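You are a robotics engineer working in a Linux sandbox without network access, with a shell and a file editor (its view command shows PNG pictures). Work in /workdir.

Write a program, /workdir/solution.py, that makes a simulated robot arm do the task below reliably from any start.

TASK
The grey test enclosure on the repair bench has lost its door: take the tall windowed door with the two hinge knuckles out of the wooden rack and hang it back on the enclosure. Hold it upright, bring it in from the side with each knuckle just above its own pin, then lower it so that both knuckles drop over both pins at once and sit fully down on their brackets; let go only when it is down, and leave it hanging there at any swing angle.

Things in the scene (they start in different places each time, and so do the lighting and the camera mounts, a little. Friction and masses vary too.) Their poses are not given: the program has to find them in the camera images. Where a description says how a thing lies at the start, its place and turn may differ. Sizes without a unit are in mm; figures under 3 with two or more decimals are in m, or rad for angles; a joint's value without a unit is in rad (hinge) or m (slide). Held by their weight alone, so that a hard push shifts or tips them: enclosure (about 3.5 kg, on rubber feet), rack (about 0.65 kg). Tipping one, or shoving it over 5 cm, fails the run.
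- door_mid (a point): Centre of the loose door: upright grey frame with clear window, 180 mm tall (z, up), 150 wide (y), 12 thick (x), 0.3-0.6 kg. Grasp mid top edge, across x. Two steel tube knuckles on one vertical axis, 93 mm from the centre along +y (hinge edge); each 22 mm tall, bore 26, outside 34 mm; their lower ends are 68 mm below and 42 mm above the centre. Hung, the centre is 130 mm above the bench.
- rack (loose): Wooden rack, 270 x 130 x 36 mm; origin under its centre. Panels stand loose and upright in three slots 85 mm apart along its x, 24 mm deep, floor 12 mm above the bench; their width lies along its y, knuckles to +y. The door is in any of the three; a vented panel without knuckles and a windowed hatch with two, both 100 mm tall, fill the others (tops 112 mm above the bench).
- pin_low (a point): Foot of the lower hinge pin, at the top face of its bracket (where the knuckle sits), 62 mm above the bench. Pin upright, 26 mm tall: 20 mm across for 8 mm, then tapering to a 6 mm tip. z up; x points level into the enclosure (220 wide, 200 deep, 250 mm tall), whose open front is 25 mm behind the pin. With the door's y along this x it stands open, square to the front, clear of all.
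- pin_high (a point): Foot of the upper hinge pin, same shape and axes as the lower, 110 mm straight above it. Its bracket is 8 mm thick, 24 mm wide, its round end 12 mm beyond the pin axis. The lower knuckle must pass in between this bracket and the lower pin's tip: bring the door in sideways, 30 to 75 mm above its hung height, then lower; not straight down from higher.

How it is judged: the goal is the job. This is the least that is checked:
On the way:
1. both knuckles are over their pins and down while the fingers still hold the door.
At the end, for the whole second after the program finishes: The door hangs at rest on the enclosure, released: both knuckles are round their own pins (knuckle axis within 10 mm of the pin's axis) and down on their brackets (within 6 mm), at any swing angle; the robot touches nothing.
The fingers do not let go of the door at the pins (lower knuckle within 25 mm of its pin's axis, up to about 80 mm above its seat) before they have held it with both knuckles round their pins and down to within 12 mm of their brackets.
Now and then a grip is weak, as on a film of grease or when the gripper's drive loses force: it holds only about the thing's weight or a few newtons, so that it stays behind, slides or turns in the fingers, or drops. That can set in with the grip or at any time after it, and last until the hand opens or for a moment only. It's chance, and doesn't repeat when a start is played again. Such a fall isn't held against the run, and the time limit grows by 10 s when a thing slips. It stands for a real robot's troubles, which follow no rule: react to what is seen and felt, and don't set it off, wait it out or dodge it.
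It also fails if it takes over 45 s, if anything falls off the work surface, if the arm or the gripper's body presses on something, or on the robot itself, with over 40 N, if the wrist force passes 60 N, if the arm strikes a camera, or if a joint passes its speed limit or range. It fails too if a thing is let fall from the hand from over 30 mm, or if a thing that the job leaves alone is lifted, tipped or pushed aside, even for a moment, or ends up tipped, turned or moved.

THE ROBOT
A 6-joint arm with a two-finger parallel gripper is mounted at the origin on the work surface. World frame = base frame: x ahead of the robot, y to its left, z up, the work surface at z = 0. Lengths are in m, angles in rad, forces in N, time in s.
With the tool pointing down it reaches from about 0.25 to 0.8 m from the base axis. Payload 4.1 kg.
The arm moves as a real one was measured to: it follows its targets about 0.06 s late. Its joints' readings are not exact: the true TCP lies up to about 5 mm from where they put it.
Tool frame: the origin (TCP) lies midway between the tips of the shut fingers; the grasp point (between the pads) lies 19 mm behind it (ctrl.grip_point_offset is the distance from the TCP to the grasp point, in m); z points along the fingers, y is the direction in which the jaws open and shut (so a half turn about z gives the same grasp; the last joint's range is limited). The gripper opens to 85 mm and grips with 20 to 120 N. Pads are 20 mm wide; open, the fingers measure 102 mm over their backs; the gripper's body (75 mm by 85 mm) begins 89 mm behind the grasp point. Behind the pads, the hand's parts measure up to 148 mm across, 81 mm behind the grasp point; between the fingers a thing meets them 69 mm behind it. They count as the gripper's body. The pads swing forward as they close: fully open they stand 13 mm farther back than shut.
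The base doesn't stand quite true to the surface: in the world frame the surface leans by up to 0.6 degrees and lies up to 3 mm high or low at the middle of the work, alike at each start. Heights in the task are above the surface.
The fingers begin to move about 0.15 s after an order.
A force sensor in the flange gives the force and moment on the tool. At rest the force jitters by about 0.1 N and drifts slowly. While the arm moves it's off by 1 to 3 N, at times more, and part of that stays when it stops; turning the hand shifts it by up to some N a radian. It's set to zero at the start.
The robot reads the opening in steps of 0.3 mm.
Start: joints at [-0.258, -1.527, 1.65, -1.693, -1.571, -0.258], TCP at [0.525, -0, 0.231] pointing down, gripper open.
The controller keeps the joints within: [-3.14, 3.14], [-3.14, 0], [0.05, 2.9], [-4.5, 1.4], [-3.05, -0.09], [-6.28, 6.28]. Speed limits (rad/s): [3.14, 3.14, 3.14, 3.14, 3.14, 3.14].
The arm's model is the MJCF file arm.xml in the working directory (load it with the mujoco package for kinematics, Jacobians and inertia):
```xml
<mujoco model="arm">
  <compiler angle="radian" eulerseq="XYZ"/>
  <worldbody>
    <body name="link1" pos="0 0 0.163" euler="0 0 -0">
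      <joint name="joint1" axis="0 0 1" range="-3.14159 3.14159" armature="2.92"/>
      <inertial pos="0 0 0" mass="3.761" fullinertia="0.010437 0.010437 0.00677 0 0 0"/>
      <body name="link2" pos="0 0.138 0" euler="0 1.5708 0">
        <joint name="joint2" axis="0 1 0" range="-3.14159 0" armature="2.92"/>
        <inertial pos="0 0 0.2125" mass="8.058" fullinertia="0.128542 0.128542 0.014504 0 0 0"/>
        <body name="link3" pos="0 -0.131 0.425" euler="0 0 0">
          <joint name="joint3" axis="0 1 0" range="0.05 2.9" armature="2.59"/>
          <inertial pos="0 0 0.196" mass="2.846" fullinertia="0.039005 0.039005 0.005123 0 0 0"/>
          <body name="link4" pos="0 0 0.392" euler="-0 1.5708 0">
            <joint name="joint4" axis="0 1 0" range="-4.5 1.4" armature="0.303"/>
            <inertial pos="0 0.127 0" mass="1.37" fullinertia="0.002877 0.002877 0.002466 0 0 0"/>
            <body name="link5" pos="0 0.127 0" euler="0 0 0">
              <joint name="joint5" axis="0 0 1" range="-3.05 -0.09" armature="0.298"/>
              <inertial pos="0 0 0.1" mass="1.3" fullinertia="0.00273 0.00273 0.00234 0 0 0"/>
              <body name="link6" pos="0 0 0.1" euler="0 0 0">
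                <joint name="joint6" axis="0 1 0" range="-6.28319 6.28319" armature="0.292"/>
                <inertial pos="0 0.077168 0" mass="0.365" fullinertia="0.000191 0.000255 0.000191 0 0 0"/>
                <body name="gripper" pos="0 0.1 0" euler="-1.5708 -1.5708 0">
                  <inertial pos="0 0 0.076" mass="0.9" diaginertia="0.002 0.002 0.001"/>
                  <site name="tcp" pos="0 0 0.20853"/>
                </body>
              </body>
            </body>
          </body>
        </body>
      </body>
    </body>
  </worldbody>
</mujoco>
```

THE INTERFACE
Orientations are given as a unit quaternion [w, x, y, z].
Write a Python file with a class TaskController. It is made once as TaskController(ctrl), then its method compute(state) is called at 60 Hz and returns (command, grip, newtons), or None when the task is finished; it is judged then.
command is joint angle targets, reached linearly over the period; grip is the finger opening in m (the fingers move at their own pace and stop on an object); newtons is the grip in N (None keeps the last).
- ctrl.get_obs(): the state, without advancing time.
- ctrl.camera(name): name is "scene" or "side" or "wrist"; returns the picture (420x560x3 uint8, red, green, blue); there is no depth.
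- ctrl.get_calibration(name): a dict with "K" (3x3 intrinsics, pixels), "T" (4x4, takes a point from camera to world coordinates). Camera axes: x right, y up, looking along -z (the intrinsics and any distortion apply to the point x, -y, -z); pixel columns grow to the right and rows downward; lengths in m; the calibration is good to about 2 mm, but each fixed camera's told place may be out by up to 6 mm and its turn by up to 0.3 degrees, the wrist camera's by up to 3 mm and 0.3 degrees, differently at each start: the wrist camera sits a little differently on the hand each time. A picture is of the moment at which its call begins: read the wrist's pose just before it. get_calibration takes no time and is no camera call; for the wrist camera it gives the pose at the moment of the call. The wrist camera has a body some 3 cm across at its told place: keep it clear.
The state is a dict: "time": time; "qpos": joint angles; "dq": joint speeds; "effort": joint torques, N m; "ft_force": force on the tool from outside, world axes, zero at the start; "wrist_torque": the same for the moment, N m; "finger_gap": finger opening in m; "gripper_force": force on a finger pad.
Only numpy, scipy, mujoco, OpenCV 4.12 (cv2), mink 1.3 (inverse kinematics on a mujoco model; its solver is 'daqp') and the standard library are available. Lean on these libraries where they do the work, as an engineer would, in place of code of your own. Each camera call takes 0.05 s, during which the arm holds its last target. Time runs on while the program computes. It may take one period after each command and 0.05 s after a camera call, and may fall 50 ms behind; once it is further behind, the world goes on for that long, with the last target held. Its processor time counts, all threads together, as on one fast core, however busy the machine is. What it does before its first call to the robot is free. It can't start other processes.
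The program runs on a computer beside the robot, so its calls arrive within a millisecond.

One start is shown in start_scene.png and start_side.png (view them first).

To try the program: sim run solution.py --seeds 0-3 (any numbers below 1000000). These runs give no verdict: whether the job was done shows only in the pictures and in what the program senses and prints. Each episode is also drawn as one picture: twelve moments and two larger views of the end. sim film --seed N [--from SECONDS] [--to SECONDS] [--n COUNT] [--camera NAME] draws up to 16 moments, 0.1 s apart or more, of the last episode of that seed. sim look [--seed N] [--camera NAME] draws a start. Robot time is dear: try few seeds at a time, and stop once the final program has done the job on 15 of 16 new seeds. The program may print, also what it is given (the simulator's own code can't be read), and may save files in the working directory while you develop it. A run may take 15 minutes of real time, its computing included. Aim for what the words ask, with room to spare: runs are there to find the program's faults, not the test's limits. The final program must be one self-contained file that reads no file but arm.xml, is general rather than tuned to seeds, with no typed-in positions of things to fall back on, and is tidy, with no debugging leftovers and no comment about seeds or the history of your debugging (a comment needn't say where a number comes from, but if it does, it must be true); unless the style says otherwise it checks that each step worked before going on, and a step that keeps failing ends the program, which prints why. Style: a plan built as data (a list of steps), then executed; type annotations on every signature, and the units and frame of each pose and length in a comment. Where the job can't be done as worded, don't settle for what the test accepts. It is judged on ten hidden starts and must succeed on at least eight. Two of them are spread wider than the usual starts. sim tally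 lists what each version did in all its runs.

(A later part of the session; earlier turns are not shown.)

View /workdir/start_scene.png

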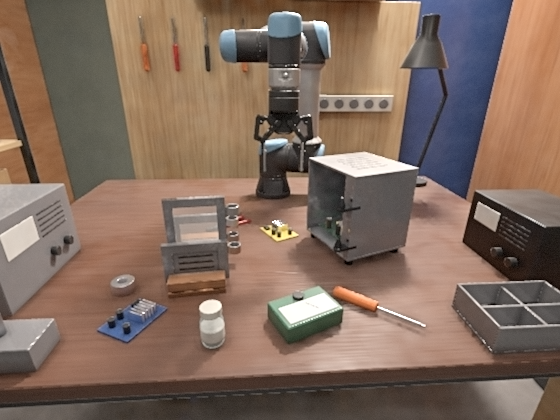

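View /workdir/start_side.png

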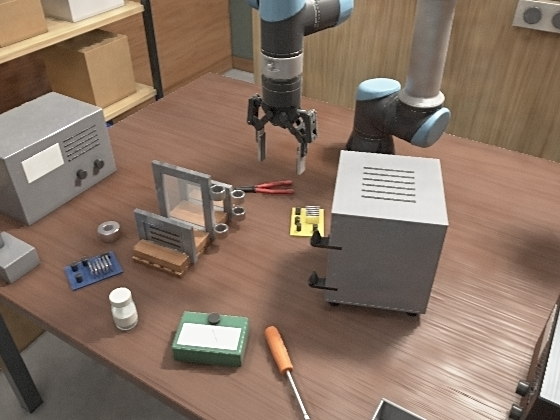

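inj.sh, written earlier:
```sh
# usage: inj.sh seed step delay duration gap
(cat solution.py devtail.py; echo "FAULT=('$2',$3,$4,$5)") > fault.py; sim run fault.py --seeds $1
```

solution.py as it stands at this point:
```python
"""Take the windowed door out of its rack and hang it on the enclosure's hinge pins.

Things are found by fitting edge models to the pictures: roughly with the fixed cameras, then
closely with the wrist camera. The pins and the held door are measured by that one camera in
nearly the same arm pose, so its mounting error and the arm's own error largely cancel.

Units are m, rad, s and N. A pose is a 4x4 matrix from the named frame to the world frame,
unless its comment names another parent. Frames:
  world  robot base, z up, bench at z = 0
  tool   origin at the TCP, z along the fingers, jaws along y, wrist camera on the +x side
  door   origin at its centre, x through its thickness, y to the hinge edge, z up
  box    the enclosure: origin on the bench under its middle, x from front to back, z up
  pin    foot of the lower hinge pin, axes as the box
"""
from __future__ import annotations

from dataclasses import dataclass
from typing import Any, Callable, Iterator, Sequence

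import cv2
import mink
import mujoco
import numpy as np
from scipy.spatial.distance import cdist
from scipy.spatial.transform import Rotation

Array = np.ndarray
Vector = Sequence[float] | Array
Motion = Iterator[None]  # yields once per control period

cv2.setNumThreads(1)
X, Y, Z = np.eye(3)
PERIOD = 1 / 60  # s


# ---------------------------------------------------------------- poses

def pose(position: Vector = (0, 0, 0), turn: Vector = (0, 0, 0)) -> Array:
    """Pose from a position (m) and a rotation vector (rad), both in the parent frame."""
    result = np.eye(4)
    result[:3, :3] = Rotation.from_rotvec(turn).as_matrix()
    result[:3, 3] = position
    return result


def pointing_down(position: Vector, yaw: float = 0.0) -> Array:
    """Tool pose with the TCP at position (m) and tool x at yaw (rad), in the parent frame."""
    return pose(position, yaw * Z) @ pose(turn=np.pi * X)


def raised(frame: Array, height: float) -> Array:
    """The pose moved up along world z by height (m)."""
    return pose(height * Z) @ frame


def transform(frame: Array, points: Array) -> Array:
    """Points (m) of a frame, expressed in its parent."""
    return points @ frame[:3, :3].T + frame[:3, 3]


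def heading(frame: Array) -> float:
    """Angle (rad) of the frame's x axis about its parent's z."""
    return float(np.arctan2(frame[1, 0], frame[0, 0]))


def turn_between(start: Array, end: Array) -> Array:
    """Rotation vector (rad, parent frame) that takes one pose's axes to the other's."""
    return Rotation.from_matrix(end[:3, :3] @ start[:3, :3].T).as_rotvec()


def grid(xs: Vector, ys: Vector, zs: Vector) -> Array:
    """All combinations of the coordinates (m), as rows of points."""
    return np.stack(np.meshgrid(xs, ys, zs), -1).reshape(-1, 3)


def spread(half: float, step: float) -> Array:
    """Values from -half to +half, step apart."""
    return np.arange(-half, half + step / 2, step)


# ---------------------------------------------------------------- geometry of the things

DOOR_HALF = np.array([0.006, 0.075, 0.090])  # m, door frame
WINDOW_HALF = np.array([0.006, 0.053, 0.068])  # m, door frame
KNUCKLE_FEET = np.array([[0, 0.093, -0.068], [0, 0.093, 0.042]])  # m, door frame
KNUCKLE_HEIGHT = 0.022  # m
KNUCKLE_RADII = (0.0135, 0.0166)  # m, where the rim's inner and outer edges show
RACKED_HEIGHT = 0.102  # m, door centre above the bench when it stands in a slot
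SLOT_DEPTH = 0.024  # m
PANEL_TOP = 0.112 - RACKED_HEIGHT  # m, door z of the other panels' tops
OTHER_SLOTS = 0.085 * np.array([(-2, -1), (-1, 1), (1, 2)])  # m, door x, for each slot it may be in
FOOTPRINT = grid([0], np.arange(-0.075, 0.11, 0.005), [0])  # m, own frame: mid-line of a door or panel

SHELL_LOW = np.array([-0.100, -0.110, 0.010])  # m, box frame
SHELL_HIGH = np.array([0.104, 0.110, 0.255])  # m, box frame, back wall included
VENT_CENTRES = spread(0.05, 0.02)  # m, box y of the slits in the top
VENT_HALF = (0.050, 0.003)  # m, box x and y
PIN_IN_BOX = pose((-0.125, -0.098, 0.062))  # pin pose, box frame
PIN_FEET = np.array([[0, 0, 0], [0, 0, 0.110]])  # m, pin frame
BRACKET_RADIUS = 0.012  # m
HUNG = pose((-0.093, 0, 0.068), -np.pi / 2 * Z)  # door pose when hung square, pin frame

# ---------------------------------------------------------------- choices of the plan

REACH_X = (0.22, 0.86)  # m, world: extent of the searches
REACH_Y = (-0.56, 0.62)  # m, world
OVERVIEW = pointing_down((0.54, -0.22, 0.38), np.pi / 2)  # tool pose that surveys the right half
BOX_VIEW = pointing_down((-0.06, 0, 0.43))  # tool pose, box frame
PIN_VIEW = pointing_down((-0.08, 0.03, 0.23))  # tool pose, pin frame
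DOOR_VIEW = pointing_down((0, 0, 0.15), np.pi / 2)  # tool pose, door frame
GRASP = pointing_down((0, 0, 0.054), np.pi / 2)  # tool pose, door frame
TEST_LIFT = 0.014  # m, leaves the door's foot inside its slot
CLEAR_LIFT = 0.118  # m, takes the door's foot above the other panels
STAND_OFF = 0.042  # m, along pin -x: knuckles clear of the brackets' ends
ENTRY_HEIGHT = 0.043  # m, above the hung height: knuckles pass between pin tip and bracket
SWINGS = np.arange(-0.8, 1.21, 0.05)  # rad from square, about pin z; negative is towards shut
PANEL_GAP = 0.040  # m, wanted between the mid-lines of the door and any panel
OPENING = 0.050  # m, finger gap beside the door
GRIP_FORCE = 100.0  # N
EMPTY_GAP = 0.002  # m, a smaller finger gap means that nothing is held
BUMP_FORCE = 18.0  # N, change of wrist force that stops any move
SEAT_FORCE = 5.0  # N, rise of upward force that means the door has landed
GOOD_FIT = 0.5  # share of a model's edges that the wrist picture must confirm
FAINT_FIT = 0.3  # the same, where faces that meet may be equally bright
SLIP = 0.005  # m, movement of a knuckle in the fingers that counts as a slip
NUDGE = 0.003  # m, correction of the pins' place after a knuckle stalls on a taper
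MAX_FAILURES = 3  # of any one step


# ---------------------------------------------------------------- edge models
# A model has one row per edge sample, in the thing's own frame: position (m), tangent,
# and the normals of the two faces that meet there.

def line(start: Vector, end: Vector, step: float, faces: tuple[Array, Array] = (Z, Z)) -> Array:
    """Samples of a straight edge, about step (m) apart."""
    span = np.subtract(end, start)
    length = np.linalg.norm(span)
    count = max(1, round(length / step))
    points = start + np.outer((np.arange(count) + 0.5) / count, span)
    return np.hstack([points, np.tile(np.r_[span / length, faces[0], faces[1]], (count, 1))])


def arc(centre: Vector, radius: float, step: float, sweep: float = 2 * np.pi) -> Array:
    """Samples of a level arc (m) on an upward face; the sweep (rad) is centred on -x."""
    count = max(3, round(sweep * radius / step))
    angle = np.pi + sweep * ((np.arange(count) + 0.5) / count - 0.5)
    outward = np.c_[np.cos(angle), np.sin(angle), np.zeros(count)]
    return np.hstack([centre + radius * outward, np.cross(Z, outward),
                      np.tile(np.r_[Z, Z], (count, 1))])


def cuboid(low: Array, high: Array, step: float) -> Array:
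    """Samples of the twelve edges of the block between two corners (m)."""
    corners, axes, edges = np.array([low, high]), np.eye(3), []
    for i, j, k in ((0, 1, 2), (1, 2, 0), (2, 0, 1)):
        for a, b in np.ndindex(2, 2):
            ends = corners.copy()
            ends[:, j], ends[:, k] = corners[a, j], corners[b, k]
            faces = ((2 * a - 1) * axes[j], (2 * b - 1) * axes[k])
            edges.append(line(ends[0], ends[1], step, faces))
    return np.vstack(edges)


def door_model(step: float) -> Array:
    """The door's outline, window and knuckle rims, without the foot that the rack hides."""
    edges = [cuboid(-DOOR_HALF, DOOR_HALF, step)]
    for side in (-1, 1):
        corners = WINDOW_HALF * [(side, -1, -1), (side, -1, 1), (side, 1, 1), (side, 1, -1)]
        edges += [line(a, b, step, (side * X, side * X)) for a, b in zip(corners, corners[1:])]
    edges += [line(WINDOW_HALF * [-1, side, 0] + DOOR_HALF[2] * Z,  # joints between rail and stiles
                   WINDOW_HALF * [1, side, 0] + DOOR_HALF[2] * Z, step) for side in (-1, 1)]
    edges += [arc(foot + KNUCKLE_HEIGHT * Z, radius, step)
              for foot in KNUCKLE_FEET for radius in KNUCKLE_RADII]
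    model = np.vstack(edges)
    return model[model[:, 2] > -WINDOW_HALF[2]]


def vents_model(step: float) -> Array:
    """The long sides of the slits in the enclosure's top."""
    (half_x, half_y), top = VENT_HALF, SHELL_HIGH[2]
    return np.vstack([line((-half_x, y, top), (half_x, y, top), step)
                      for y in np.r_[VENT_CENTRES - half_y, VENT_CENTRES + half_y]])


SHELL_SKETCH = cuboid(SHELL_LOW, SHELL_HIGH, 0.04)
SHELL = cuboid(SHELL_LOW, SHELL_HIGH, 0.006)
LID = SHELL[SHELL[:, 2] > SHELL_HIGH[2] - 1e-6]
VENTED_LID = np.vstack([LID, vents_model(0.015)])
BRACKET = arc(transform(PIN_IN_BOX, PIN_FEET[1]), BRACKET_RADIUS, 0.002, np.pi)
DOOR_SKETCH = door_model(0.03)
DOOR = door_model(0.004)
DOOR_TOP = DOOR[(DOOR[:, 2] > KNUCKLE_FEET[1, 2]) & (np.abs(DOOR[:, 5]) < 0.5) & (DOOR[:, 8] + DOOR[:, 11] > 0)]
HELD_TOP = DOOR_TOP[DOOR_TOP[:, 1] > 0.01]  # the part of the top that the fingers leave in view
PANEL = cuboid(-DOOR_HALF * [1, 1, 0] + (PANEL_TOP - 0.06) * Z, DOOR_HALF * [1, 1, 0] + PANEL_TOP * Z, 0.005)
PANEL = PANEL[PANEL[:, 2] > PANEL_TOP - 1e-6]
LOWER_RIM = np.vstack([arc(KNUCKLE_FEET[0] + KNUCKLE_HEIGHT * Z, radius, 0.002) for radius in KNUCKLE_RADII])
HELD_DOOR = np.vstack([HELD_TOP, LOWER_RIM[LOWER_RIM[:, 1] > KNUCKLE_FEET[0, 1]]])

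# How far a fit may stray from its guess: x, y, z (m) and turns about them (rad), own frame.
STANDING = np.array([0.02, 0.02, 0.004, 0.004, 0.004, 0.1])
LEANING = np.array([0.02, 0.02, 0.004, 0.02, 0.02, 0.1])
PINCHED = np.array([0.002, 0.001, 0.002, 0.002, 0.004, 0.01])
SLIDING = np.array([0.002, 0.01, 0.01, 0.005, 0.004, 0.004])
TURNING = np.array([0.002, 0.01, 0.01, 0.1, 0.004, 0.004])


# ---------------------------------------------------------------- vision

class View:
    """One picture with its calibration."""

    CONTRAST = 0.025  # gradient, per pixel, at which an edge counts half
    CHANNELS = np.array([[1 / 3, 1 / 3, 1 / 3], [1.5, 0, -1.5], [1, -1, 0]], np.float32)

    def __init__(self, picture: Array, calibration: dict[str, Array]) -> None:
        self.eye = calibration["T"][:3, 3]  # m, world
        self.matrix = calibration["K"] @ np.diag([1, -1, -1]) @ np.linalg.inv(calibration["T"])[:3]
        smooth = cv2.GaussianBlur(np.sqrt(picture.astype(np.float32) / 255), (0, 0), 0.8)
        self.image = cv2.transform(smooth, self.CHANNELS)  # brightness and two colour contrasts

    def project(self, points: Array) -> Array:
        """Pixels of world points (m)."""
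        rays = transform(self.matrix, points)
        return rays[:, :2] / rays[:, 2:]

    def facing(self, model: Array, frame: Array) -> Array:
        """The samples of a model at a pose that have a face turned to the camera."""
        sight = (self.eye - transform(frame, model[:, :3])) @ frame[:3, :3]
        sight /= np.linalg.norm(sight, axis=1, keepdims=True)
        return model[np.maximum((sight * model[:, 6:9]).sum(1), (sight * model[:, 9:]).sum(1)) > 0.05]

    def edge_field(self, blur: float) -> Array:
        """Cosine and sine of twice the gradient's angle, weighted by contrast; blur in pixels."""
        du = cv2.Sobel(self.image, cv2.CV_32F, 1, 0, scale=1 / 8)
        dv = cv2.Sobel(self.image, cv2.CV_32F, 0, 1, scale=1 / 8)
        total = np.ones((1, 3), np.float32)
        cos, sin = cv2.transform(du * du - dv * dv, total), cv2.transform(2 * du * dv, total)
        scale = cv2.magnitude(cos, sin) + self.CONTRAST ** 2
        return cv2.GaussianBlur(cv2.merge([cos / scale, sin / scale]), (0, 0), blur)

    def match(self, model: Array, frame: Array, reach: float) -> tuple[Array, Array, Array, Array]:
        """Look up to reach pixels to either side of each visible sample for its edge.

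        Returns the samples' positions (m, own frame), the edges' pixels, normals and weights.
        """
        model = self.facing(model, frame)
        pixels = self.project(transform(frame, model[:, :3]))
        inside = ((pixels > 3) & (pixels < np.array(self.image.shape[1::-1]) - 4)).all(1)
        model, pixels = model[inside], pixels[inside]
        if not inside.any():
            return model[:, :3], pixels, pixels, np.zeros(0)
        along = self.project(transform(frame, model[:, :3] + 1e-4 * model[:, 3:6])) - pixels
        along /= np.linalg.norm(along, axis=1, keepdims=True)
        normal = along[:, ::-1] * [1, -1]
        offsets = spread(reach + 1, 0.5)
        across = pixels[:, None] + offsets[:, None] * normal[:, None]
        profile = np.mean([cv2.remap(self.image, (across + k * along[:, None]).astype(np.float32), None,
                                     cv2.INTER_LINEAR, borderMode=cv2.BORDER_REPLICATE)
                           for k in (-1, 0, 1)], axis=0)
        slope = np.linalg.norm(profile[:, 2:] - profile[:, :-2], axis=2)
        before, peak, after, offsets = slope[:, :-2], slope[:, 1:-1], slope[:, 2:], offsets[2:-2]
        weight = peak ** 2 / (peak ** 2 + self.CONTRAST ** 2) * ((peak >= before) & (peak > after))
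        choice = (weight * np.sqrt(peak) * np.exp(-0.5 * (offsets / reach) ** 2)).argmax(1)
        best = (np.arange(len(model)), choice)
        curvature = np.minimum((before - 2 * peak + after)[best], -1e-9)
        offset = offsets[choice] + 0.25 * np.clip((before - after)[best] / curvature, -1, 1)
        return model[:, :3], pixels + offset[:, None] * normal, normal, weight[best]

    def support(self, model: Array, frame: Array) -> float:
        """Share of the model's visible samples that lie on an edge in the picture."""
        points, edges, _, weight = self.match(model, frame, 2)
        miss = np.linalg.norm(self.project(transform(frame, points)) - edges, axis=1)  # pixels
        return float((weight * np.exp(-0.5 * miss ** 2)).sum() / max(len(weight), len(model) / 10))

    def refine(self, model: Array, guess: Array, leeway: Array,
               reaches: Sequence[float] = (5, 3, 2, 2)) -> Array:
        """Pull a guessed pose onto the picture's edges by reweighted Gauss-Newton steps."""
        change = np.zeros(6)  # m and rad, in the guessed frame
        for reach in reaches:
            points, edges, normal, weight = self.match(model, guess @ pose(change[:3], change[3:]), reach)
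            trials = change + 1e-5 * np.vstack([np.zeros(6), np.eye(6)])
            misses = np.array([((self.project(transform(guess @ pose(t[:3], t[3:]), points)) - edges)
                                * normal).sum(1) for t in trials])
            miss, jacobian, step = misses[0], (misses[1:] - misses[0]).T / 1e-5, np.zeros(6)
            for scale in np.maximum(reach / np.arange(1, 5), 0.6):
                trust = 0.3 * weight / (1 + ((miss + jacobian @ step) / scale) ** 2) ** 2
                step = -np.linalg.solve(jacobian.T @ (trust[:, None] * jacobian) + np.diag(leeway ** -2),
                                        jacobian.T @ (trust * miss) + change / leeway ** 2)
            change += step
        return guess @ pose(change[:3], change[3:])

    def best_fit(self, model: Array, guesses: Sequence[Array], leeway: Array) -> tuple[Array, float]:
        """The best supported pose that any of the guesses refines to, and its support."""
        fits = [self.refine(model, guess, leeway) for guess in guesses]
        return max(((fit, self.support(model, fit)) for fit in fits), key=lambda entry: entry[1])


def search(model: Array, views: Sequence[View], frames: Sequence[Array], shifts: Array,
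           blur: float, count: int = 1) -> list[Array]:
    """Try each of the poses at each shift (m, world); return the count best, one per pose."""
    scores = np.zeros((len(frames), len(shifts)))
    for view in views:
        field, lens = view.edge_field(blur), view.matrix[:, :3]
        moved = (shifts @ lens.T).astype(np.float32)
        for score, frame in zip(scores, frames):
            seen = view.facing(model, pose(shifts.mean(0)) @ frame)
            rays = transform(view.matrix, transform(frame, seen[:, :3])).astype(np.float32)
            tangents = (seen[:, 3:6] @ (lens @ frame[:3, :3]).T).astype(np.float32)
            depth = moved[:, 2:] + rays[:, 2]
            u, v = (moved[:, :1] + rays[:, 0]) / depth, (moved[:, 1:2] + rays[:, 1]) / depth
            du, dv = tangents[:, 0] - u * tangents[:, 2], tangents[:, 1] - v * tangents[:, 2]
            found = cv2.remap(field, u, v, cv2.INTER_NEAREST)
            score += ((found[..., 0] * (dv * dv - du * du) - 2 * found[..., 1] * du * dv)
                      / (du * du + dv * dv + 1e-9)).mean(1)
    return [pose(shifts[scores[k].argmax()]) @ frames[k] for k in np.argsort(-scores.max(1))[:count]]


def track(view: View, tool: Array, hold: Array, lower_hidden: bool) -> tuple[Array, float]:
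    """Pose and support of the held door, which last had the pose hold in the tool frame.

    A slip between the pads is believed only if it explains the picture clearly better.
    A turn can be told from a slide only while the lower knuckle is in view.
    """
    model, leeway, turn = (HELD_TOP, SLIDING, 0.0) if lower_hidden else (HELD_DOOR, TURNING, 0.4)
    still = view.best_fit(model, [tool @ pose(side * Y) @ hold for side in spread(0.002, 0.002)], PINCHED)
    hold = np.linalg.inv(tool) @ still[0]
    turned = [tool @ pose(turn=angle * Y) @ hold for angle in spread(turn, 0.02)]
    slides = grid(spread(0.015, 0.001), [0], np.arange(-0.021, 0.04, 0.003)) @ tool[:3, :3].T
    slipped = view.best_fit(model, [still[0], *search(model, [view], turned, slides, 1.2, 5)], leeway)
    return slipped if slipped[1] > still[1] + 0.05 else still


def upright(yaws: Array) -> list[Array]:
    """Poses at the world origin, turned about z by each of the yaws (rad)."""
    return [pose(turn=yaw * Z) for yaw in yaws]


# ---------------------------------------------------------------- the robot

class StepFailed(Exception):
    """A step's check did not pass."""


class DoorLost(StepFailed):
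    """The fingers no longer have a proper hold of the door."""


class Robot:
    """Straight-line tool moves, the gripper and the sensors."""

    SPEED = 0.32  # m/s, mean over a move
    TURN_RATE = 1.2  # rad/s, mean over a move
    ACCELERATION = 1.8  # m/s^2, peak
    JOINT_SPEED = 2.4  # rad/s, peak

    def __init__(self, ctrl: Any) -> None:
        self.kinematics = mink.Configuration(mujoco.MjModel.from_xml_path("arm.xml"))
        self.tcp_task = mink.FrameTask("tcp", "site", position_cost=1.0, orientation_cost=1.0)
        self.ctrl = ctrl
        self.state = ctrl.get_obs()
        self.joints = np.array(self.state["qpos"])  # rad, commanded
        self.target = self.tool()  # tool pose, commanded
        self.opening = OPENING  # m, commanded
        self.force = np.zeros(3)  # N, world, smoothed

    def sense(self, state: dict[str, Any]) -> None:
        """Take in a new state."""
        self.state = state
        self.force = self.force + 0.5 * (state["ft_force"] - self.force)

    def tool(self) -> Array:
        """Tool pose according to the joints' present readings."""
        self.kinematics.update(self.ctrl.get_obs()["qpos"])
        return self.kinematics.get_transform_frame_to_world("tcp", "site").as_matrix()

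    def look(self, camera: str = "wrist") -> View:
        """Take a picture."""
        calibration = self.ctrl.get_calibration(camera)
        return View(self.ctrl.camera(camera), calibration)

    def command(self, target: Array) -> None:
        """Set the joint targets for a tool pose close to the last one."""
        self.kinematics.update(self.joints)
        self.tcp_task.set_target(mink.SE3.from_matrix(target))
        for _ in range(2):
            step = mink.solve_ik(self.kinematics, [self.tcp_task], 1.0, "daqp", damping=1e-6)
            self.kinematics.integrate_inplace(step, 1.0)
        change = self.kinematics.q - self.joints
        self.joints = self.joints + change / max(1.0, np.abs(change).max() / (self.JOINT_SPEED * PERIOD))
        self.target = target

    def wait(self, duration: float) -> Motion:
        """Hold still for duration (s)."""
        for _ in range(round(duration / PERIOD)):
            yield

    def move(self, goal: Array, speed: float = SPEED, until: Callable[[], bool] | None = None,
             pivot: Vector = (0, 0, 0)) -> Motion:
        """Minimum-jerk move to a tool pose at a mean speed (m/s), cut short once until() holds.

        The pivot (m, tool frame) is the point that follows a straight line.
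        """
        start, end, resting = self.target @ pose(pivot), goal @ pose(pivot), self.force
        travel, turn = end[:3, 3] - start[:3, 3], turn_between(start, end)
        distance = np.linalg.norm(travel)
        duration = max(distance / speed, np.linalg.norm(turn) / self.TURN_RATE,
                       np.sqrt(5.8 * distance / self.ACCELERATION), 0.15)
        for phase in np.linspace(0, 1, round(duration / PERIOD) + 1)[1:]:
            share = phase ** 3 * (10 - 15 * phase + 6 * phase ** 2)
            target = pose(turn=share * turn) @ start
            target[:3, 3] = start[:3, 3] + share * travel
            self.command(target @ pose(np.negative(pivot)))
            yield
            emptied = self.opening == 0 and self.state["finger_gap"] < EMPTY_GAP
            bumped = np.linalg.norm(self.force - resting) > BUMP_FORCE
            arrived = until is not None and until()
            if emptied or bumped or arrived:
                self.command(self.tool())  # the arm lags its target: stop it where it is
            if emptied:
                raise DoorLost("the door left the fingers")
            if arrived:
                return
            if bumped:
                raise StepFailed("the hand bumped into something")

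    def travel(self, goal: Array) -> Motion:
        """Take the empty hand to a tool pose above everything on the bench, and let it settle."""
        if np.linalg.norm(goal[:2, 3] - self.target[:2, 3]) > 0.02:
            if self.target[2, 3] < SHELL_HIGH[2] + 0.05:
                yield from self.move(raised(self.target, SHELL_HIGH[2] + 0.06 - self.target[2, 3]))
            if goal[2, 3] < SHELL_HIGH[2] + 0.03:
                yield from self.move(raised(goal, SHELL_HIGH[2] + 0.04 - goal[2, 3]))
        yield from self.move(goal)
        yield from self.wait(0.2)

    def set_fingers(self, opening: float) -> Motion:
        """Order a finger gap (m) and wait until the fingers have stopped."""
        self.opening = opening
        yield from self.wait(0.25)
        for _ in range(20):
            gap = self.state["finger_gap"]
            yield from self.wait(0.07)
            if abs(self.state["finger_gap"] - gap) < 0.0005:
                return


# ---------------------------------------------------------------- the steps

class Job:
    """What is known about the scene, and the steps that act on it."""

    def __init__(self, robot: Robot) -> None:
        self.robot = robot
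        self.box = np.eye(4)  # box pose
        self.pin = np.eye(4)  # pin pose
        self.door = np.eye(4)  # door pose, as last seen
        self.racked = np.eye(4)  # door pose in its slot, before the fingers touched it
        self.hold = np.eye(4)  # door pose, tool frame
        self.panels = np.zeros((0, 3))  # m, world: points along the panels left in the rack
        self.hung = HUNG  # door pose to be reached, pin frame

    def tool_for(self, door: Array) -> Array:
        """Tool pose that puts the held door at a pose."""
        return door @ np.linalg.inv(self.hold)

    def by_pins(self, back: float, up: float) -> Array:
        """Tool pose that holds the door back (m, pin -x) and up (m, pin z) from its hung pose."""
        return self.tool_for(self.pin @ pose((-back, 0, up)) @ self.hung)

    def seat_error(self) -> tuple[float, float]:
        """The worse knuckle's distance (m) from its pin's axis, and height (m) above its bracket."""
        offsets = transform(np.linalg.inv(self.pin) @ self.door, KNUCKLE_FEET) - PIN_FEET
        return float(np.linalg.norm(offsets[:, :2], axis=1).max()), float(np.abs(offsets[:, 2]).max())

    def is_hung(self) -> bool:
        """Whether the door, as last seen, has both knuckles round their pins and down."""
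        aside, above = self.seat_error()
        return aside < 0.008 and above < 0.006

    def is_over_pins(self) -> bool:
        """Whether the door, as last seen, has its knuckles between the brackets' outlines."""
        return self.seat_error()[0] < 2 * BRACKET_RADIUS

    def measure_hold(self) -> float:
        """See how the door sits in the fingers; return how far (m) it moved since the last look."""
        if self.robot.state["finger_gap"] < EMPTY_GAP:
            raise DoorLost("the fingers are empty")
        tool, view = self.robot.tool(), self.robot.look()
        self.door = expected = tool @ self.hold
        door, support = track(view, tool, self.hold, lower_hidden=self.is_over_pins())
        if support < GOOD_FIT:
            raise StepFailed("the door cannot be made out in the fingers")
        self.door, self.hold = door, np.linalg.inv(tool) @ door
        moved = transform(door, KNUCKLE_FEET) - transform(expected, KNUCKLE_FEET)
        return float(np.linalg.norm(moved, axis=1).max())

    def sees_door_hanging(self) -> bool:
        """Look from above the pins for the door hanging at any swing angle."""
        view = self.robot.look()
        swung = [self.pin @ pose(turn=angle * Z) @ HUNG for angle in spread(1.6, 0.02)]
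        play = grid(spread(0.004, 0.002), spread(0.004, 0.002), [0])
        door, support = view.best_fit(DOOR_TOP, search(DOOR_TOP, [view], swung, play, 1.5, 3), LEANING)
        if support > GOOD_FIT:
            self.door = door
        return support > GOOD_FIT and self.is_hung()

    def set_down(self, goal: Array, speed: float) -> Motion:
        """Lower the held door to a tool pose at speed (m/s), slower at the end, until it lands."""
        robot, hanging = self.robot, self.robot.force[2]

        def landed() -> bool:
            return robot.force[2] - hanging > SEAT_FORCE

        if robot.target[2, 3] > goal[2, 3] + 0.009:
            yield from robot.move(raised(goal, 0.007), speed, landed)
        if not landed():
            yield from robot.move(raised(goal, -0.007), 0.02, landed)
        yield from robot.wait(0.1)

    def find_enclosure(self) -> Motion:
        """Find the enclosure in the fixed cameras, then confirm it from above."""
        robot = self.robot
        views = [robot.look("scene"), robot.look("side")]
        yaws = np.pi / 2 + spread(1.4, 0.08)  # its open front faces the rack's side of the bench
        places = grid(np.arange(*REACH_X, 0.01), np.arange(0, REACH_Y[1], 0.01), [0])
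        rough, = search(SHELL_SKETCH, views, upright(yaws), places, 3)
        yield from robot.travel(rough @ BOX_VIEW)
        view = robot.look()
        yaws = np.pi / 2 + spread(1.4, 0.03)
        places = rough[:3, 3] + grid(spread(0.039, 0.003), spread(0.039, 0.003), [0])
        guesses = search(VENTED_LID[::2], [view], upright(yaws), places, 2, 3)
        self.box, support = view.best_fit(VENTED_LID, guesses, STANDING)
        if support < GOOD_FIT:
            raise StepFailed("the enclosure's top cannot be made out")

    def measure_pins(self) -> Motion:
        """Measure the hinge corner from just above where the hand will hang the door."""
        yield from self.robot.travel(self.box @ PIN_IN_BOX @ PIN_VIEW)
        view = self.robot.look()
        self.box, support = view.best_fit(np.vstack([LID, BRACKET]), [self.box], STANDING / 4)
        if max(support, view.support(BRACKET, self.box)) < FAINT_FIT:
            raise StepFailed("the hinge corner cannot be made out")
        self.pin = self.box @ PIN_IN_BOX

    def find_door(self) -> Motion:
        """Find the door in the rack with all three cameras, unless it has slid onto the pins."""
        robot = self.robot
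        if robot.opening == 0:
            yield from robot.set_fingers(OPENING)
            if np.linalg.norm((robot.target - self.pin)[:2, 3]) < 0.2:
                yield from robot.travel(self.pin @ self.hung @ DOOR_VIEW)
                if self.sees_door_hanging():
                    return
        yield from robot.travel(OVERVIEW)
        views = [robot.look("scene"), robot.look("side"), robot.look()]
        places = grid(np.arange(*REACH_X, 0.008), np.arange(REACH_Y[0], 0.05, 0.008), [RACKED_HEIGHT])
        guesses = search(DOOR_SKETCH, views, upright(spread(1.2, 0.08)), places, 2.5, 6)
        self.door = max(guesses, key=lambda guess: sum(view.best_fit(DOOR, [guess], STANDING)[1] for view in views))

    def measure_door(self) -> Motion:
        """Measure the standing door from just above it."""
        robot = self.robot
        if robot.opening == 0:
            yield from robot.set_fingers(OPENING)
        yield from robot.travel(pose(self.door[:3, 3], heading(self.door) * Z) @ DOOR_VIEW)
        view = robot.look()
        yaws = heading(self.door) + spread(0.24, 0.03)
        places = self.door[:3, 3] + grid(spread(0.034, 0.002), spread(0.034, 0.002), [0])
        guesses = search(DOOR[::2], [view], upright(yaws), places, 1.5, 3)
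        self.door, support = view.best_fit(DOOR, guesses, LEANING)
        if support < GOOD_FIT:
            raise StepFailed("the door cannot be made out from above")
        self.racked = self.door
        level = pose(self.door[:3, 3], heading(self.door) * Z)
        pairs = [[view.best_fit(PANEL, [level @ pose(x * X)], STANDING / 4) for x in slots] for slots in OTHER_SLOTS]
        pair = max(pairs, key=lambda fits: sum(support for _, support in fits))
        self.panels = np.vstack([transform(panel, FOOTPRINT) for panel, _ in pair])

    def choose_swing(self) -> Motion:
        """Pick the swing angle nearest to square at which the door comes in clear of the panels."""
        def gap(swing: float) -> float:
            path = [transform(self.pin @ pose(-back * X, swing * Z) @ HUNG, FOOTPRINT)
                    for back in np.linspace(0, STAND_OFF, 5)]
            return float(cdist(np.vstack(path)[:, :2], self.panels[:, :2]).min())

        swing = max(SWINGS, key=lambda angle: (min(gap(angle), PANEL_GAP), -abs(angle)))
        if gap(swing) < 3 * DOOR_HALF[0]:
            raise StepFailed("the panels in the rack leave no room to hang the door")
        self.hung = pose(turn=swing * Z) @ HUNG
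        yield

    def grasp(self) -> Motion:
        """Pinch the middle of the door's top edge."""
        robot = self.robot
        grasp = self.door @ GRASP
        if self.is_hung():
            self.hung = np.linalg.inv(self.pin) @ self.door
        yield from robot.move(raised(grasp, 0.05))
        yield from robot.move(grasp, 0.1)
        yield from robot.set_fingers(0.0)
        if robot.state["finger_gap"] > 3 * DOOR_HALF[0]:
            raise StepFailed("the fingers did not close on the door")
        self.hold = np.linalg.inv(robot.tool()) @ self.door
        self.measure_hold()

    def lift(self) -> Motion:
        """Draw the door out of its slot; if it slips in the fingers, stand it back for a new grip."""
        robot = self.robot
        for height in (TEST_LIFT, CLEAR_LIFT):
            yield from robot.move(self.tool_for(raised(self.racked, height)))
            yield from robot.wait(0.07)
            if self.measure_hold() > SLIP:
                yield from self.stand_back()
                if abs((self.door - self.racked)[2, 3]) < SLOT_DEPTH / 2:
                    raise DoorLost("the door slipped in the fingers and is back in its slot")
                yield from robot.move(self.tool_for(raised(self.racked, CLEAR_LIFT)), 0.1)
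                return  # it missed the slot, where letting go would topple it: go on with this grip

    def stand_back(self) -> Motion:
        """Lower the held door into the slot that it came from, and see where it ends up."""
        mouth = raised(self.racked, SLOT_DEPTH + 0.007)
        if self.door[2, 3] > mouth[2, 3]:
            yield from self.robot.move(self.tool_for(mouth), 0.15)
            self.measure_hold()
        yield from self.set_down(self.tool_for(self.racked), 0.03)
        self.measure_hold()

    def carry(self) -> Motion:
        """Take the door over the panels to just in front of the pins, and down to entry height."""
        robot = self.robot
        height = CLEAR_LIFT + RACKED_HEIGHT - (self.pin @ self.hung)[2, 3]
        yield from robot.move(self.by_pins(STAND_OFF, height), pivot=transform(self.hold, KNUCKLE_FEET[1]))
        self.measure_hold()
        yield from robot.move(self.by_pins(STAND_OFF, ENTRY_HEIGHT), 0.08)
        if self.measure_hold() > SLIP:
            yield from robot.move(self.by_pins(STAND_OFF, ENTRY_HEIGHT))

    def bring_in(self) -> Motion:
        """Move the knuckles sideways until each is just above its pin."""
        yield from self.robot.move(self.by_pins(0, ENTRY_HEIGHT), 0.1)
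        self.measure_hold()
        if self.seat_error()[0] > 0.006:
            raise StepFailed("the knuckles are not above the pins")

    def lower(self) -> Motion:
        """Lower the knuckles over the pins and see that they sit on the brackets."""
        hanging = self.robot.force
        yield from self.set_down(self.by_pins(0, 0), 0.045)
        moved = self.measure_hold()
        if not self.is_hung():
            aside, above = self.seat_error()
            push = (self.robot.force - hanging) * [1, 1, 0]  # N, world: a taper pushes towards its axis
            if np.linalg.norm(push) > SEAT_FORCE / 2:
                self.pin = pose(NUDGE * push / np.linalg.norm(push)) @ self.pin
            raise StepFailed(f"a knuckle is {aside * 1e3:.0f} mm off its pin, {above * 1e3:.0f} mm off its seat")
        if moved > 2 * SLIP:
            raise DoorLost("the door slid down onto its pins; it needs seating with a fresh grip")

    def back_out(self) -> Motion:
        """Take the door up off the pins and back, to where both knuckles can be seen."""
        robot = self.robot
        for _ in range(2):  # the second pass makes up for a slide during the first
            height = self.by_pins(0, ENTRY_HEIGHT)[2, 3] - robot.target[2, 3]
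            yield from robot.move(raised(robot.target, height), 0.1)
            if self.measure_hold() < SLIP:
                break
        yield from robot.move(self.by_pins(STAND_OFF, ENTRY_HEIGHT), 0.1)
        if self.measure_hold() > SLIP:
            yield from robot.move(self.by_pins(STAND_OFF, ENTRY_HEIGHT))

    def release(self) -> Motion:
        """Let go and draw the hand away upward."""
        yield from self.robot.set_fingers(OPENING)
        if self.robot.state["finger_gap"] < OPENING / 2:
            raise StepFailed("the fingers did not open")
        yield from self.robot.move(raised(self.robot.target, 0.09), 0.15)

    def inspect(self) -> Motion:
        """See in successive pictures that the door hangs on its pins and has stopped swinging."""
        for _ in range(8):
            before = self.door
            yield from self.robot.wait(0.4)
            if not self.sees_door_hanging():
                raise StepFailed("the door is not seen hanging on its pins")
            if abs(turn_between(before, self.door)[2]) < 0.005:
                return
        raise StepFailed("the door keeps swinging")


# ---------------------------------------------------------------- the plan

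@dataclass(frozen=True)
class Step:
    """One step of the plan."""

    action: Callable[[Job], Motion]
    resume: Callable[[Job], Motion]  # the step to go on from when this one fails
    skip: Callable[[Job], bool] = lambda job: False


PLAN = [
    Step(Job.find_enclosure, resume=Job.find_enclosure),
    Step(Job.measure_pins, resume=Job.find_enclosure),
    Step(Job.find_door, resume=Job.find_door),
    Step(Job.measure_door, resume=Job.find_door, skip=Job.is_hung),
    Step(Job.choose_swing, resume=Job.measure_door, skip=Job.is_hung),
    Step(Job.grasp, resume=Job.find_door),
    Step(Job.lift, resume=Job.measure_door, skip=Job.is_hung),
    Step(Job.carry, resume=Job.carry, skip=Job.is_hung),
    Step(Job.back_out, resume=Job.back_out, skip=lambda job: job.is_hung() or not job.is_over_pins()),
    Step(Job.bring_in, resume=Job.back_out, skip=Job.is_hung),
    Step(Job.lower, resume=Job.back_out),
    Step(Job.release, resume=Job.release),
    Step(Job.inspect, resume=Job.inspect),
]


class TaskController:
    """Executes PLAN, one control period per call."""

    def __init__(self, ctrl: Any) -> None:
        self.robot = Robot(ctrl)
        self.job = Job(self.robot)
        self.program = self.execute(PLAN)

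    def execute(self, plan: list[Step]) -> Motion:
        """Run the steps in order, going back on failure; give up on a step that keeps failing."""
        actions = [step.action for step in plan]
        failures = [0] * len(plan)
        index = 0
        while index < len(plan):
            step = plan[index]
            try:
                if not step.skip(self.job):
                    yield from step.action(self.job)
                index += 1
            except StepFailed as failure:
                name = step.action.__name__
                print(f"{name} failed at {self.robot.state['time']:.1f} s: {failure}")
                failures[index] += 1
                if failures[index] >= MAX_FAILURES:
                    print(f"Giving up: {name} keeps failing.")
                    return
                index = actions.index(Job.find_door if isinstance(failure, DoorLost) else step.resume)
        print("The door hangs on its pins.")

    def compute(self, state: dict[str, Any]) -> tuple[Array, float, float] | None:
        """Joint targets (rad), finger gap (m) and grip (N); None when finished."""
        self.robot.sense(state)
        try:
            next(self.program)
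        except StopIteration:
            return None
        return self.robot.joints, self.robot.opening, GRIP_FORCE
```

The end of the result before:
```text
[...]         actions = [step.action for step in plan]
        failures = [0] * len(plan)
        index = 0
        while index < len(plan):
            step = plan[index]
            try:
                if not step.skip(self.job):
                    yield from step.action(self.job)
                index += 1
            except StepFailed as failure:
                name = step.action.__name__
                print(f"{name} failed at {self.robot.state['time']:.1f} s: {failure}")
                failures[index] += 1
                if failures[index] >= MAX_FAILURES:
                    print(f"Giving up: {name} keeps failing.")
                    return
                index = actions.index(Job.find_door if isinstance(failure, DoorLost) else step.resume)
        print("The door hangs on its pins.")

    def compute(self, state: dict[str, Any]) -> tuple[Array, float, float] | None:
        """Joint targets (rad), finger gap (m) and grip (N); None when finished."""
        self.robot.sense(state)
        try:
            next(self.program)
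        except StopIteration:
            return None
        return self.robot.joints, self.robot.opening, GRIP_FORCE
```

```bash
cd /workdir; python - <<'E'
s=open('solution.py').read()
def rep(a,b):
    global s
    assert s.count(a)==1,a
    s=s.replace(a,b)
def between(a,b,new):
    global s
    i=s.index(a);j=s.index(b,i);s=s[:i]+new+s[j:]
between("    def lift(","    def stand_back(",'''    def test_lift(self) -> Motion:
        """Take the door's weight while its foot is still in the slot."""
        yield from self.draw_up(TEST_LIFT)

    def lift_clear(self) -> Motion:
        """Take the door out of the rack."""
        yield from self.draw_up(CLEAR_LIFT)

    def draw_up(self, height: float) -> Motion:
        """Raise the door height (m) from its slot; if it slips, stand it back for a new grip."""
        robot, goal = self.robot, raised(self.racked, height)
        yield from robot.move(self.tool_for(goal))
        yield from robot.wait(0.07)
        if self.measure_hold() > SLIP:
            yield from self.stand_back()
            if abs((self.door - self.racked)[2, 3]) < SLOT_DEPTH / 2:
                raise DoorLost("the door slipped in the fingers and is back in its slot")
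            # It missed the slot, and letting go would topple it: go on with the grip as it is.
            yield from robot.move(self.tool_for(goal), 0.1)

''')
rep("    Step(Job.lift, resume=Job.measure_door, skip=Job.is_hung),\n","    Step(Job.test_lift, resume=Job.test_lift, skip=Job.is_hung),\n    Step(Job.lift_clear, resume=Job.lift_clear, skip=Job.is_hung),\n")
rep('''        if robot.opening == 0:
            yield from robot.set_fingers(OPENING)
        yield from robot.travel(pose(''','''        yield from robot.travel(pose(''')
rep('''        self.door = max(guesses, key=lambda guess: sum(view.best_fit(DOOR, [guess], STANDING)[1] for view in views))
''','''        supports = [np.mean([view.best_fit(DOOR, [guess], STANDING)[1] for view in views])
                    for guess in guesses]
        if max(supports) < FAINT_FIT:
            raise StepFailed("no door is seen standing in the rack")
        self.door = guesses[int(np.argmax(supports))]
''')
rep("np.arange(REACH_Y[0], 0.05, 0.008)","np.arange(REACH_Y[0], 0.1, 0.008)")
rep("FAINT_FIT = 0.3  # the same, where faces that meet may be equally bright","FAINT_FIT = 0.35  # the same, where edges may be faint, far away or partly hidden")
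rep("        yield from robot.travel(rough @ BOX_VIEW)\n","""        viewpoint = rough @ BOX_VIEW
        viewpoint[:2, 3] *= min(1.0, HIGH_REACH / np.linalg.norm(viewpoint[:2, 3]))
        yield from robot.travel(viewpoint)
""")
rep("PIN_VIEW =","HIGH_REACH = 0.64  # m from the base axis: the arm's easy reach at the height of that view\nPIN_VIEW =")
between("SHELL_SKETCH =","# How far a fit",'''def top_outline(low: Array, high: Array, step: float) -> Array:
    """Samples of the four top edges of the block between two corners (m)."""
    model = cuboid(low, high, step)
    return model[np.isclose(model[:, 2], high[2])]


SHELL_SKETCH = cuboid(SHELL_LOW, SHELL_HIGH, 0.04)
LID = top_outline(SHELL_LOW, SHELL_HIGH, 0.006)
VENTED_LID = np.vstack([LID, vents_model(0.015)])
BRACKET = arc(transform(PIN_IN_BOX, PIN_FEET[1]), BRACKET_RADIUS, 0.002, np.pi)
PANEL = top_outline(-DOOR_HALF, np.r_[DOOR_HALF[:2], PANEL_TOP], 0.005)
DOOR_SKETCH = door_model(0.03)
DOOR = door_model(0.004)
DOOR_TOP = DOOR[(DOOR[:, 2] > KNUCKLE_FEET[1, 2]) & (DOOR[:, 8] + DOOR[:, 11] > 0)]  # top edge and rim
LOWER_RIM = np.vstack([arc(KNUCKLE_FEET[0] + KNUCKLE_HEIGHT * Z, r, 0.002) for r in KNUCKLE_RADII])
HELD_TOP = DOOR_TOP[DOOR_TOP[:, 1] > 0.01]  # the part of the top that the fingers leave in view
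HELD_DOOR = np.vstack([HELD_TOP, LOWER_RIM[LOWER_RIM[:, 1] > KNUCKLE_FEET[0, 1]]])

''')
rep("""        pairs = [[view.best_fit(PANEL, [level @ pose(x * X)], STANDING / 4) for x in slots] for slots in OTHER_SLOTS]
""","""        pairs = [[view.best_fit(PANEL, [level @ pose(x * X)], STANDING / 4) for x in slots]
                 for slots in OTHER_SLOTS]
""")
rep('"""Measure the standing door from just above it."""','"""Measure the standing door, and the panels beside it, from just above."""')
rep('''"""Whether the door, as last seen, has its knuckles between the brackets' outlines."""''','''"""Whether the door, as last seen, has its knuckles above the brackets."""''')
rep('''        print("The door hangs on its pins.")''','''        aside, above = self.job.seat_error()
        print(f"The door hangs: knuckles within {aside * 1e3:.1f} mm of their pins' axes "
              f"and {above * 1e3:.1f} mm of their seats.")''')
rep('''            raise StepFailed(f"a knuckle is {aside * 1e3:.0f} mm off its pin, {above * 1e3:.0f} mm off its seat")''','''            raise StepFailed(f"a knuckle is {aside * 1e3:.0f} mm off its pin "
                             f"and {above * 1e3:.0f} mm off its seat")''')
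rep("    skip: Callable[[Job], bool] = lambda job: False","    skip: Callable[[Job], bool] | None = None  # true when the step is not needed")
rep("if not step.skip(self.job):","if step.skip is None or not step.skip(self.job):")
rep("skip=lambda job: job.is_hung() or not job.is_over_pins()","skip=Job.is_hung_or_clear")
rep("    def measure_hold(",'''    def is_hung_or_clear(self) -> bool:
        """Whether the door, as last seen, is either seated on the pins or away from them."""
        return self.is_hung() or not self.is_over_pins()

    def measure_hold(''')
rep("""        swing = max(SWINGS, key=lambda angle: (min(gap(angle), PANEL_GAP), -abs(angle)))
        if gap(swing) < 3 * DOOR_HALF[0]:
            raise StepFailed("the panels in the rack leave no room to hang the door")
        self.hung = pose(turn=swing * Z) @ HUNG
""","""        gaps = np.minimum([gap(swing) for swing in SWINGS], PANEL_GAP)
        if gaps.max() < 3 * DOOR_HALF[0]:
            raise StepFailed("the panels in the rack leave no room to hang the door")
        self.hung = pose(turn=min(SWINGS[gaps == gaps.max()], key=abs) * Z) @ HUNG
""")
rep("""        return max(((fit, self.support(model, fit)) for fit in fits), key=lambda entry: entry[1])
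""","""        supports = [self.support(model, fit) for fit in fits]
        return fits[int(np.argmax(supports))], max(supports)
""")
rep("""        pair = max(pairs, key=lambda fits: sum(support for _, support in fits))
""","""        pair = pairs[int(np.argmax([first[1] + second[1] for first, second in pairs]))]
""")
open('solution.py','w').write(s)
E
python -c "
from solution import *;print(len(DOOR_TOP),len(HELD_TOP),len(PANEL))"; awk 'length>110' solution.py
sh inj.sh 25 lift_clear 0.2 0.066 0.016;  sh inj.sh 27 lower 0.1 0.12 0.018
```

```text
135 85 64
seed 25: ran (24.99 s, 0.91 s of it while the program computed)
  peaks (forces smoothed over 0.04 s; joint_speed as a share of its limit): {'wrist_N': 11.89, 'joint_speed': 0.5}
  printed:
    lift_clear failed at 11.2 s: the door slipped in the fingers and is back in its slot
    The door hangs: knuckles within 3.9 mm of their pins' axes and 1.4 mm of their seats.
    50723 pin [0.444 0.137 0.062] 87 swing 0 pick [ 0.525 -0.369] -15 0.91 0.54 0.82 0.80 0.83 [8.2s mv1.8] 0.84 0.85 [8.5s mv0.8] 0.57 0.83 [9.2s mv12.4] 0.86 0.86 [9.7s mv0.4] 0.81 0.83 [11.2s mv0.5] OPEN(429.5,30.4) 0.82 0.79 0.82 [16.8s mv1.8] 0.83 0.85 [17.1s mv0.6] 0.81 0.82 [17.8s mv0.7] 0.79 0.80 [19.1s mv0.3] 0.77 0.77 [19.7s mv0.2] 0.79 0.79 [20.2s mv0.1] 0.73 0.74 [21.6s mv0.9] OPEN(0.9,0.2) 0.82 HANG(3.9,1.8) 0.82 HANG(3.9,1.4)
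seed 25 drawn, picture: /workdir/pics/film_39_25.png
1 run
seed 27: ran (18.12 s, 0.55 s of it while the program computed)
  peaks (forces smoothed over 0.04 s; joint_speed as a share of its limit): {'wrist_N': 13.46, 'joint_speed': 0.5}
  printed:
    lower failed at 11.6 s: the door slid down onto its pins; it needs seating with a fresh grip
    The door hangs: knuckles within 3.5 mm of their pins' axes and 0.9 mm of their seats.
    62028 pin [0.485 0.16  0.06 ] 96 swing 12 pick [ 0.52  -0.134] -17 0.86 0.73 0.75 0.76 0.78 [8.2s mv1.3] 0.81 0.81 [8.5s mv0.7] 0.82 0.83 [9.2s mv0.6] 0.78 0.78 [10.0s mv0.5] 0.80 0.80 [10.6s mv0.3] 0.76 0.76 [11.1s mv0.2] 0.42 0.76 [11.6s mv31.3] OPEN(3.1,0.5) 0.81 HANG(3.8,1.6) 0.67 0.71 [14.4s mv1.1] 0.70 0.71 [14.7s mv0.5] OPEN(3.5,0.5) 0.79 HANG(3.5,1.1) 0.79 HANG(3.5,0.9)
seed 27 drawn, picture: /workdir/pics/film_40_27.png
1 run
```

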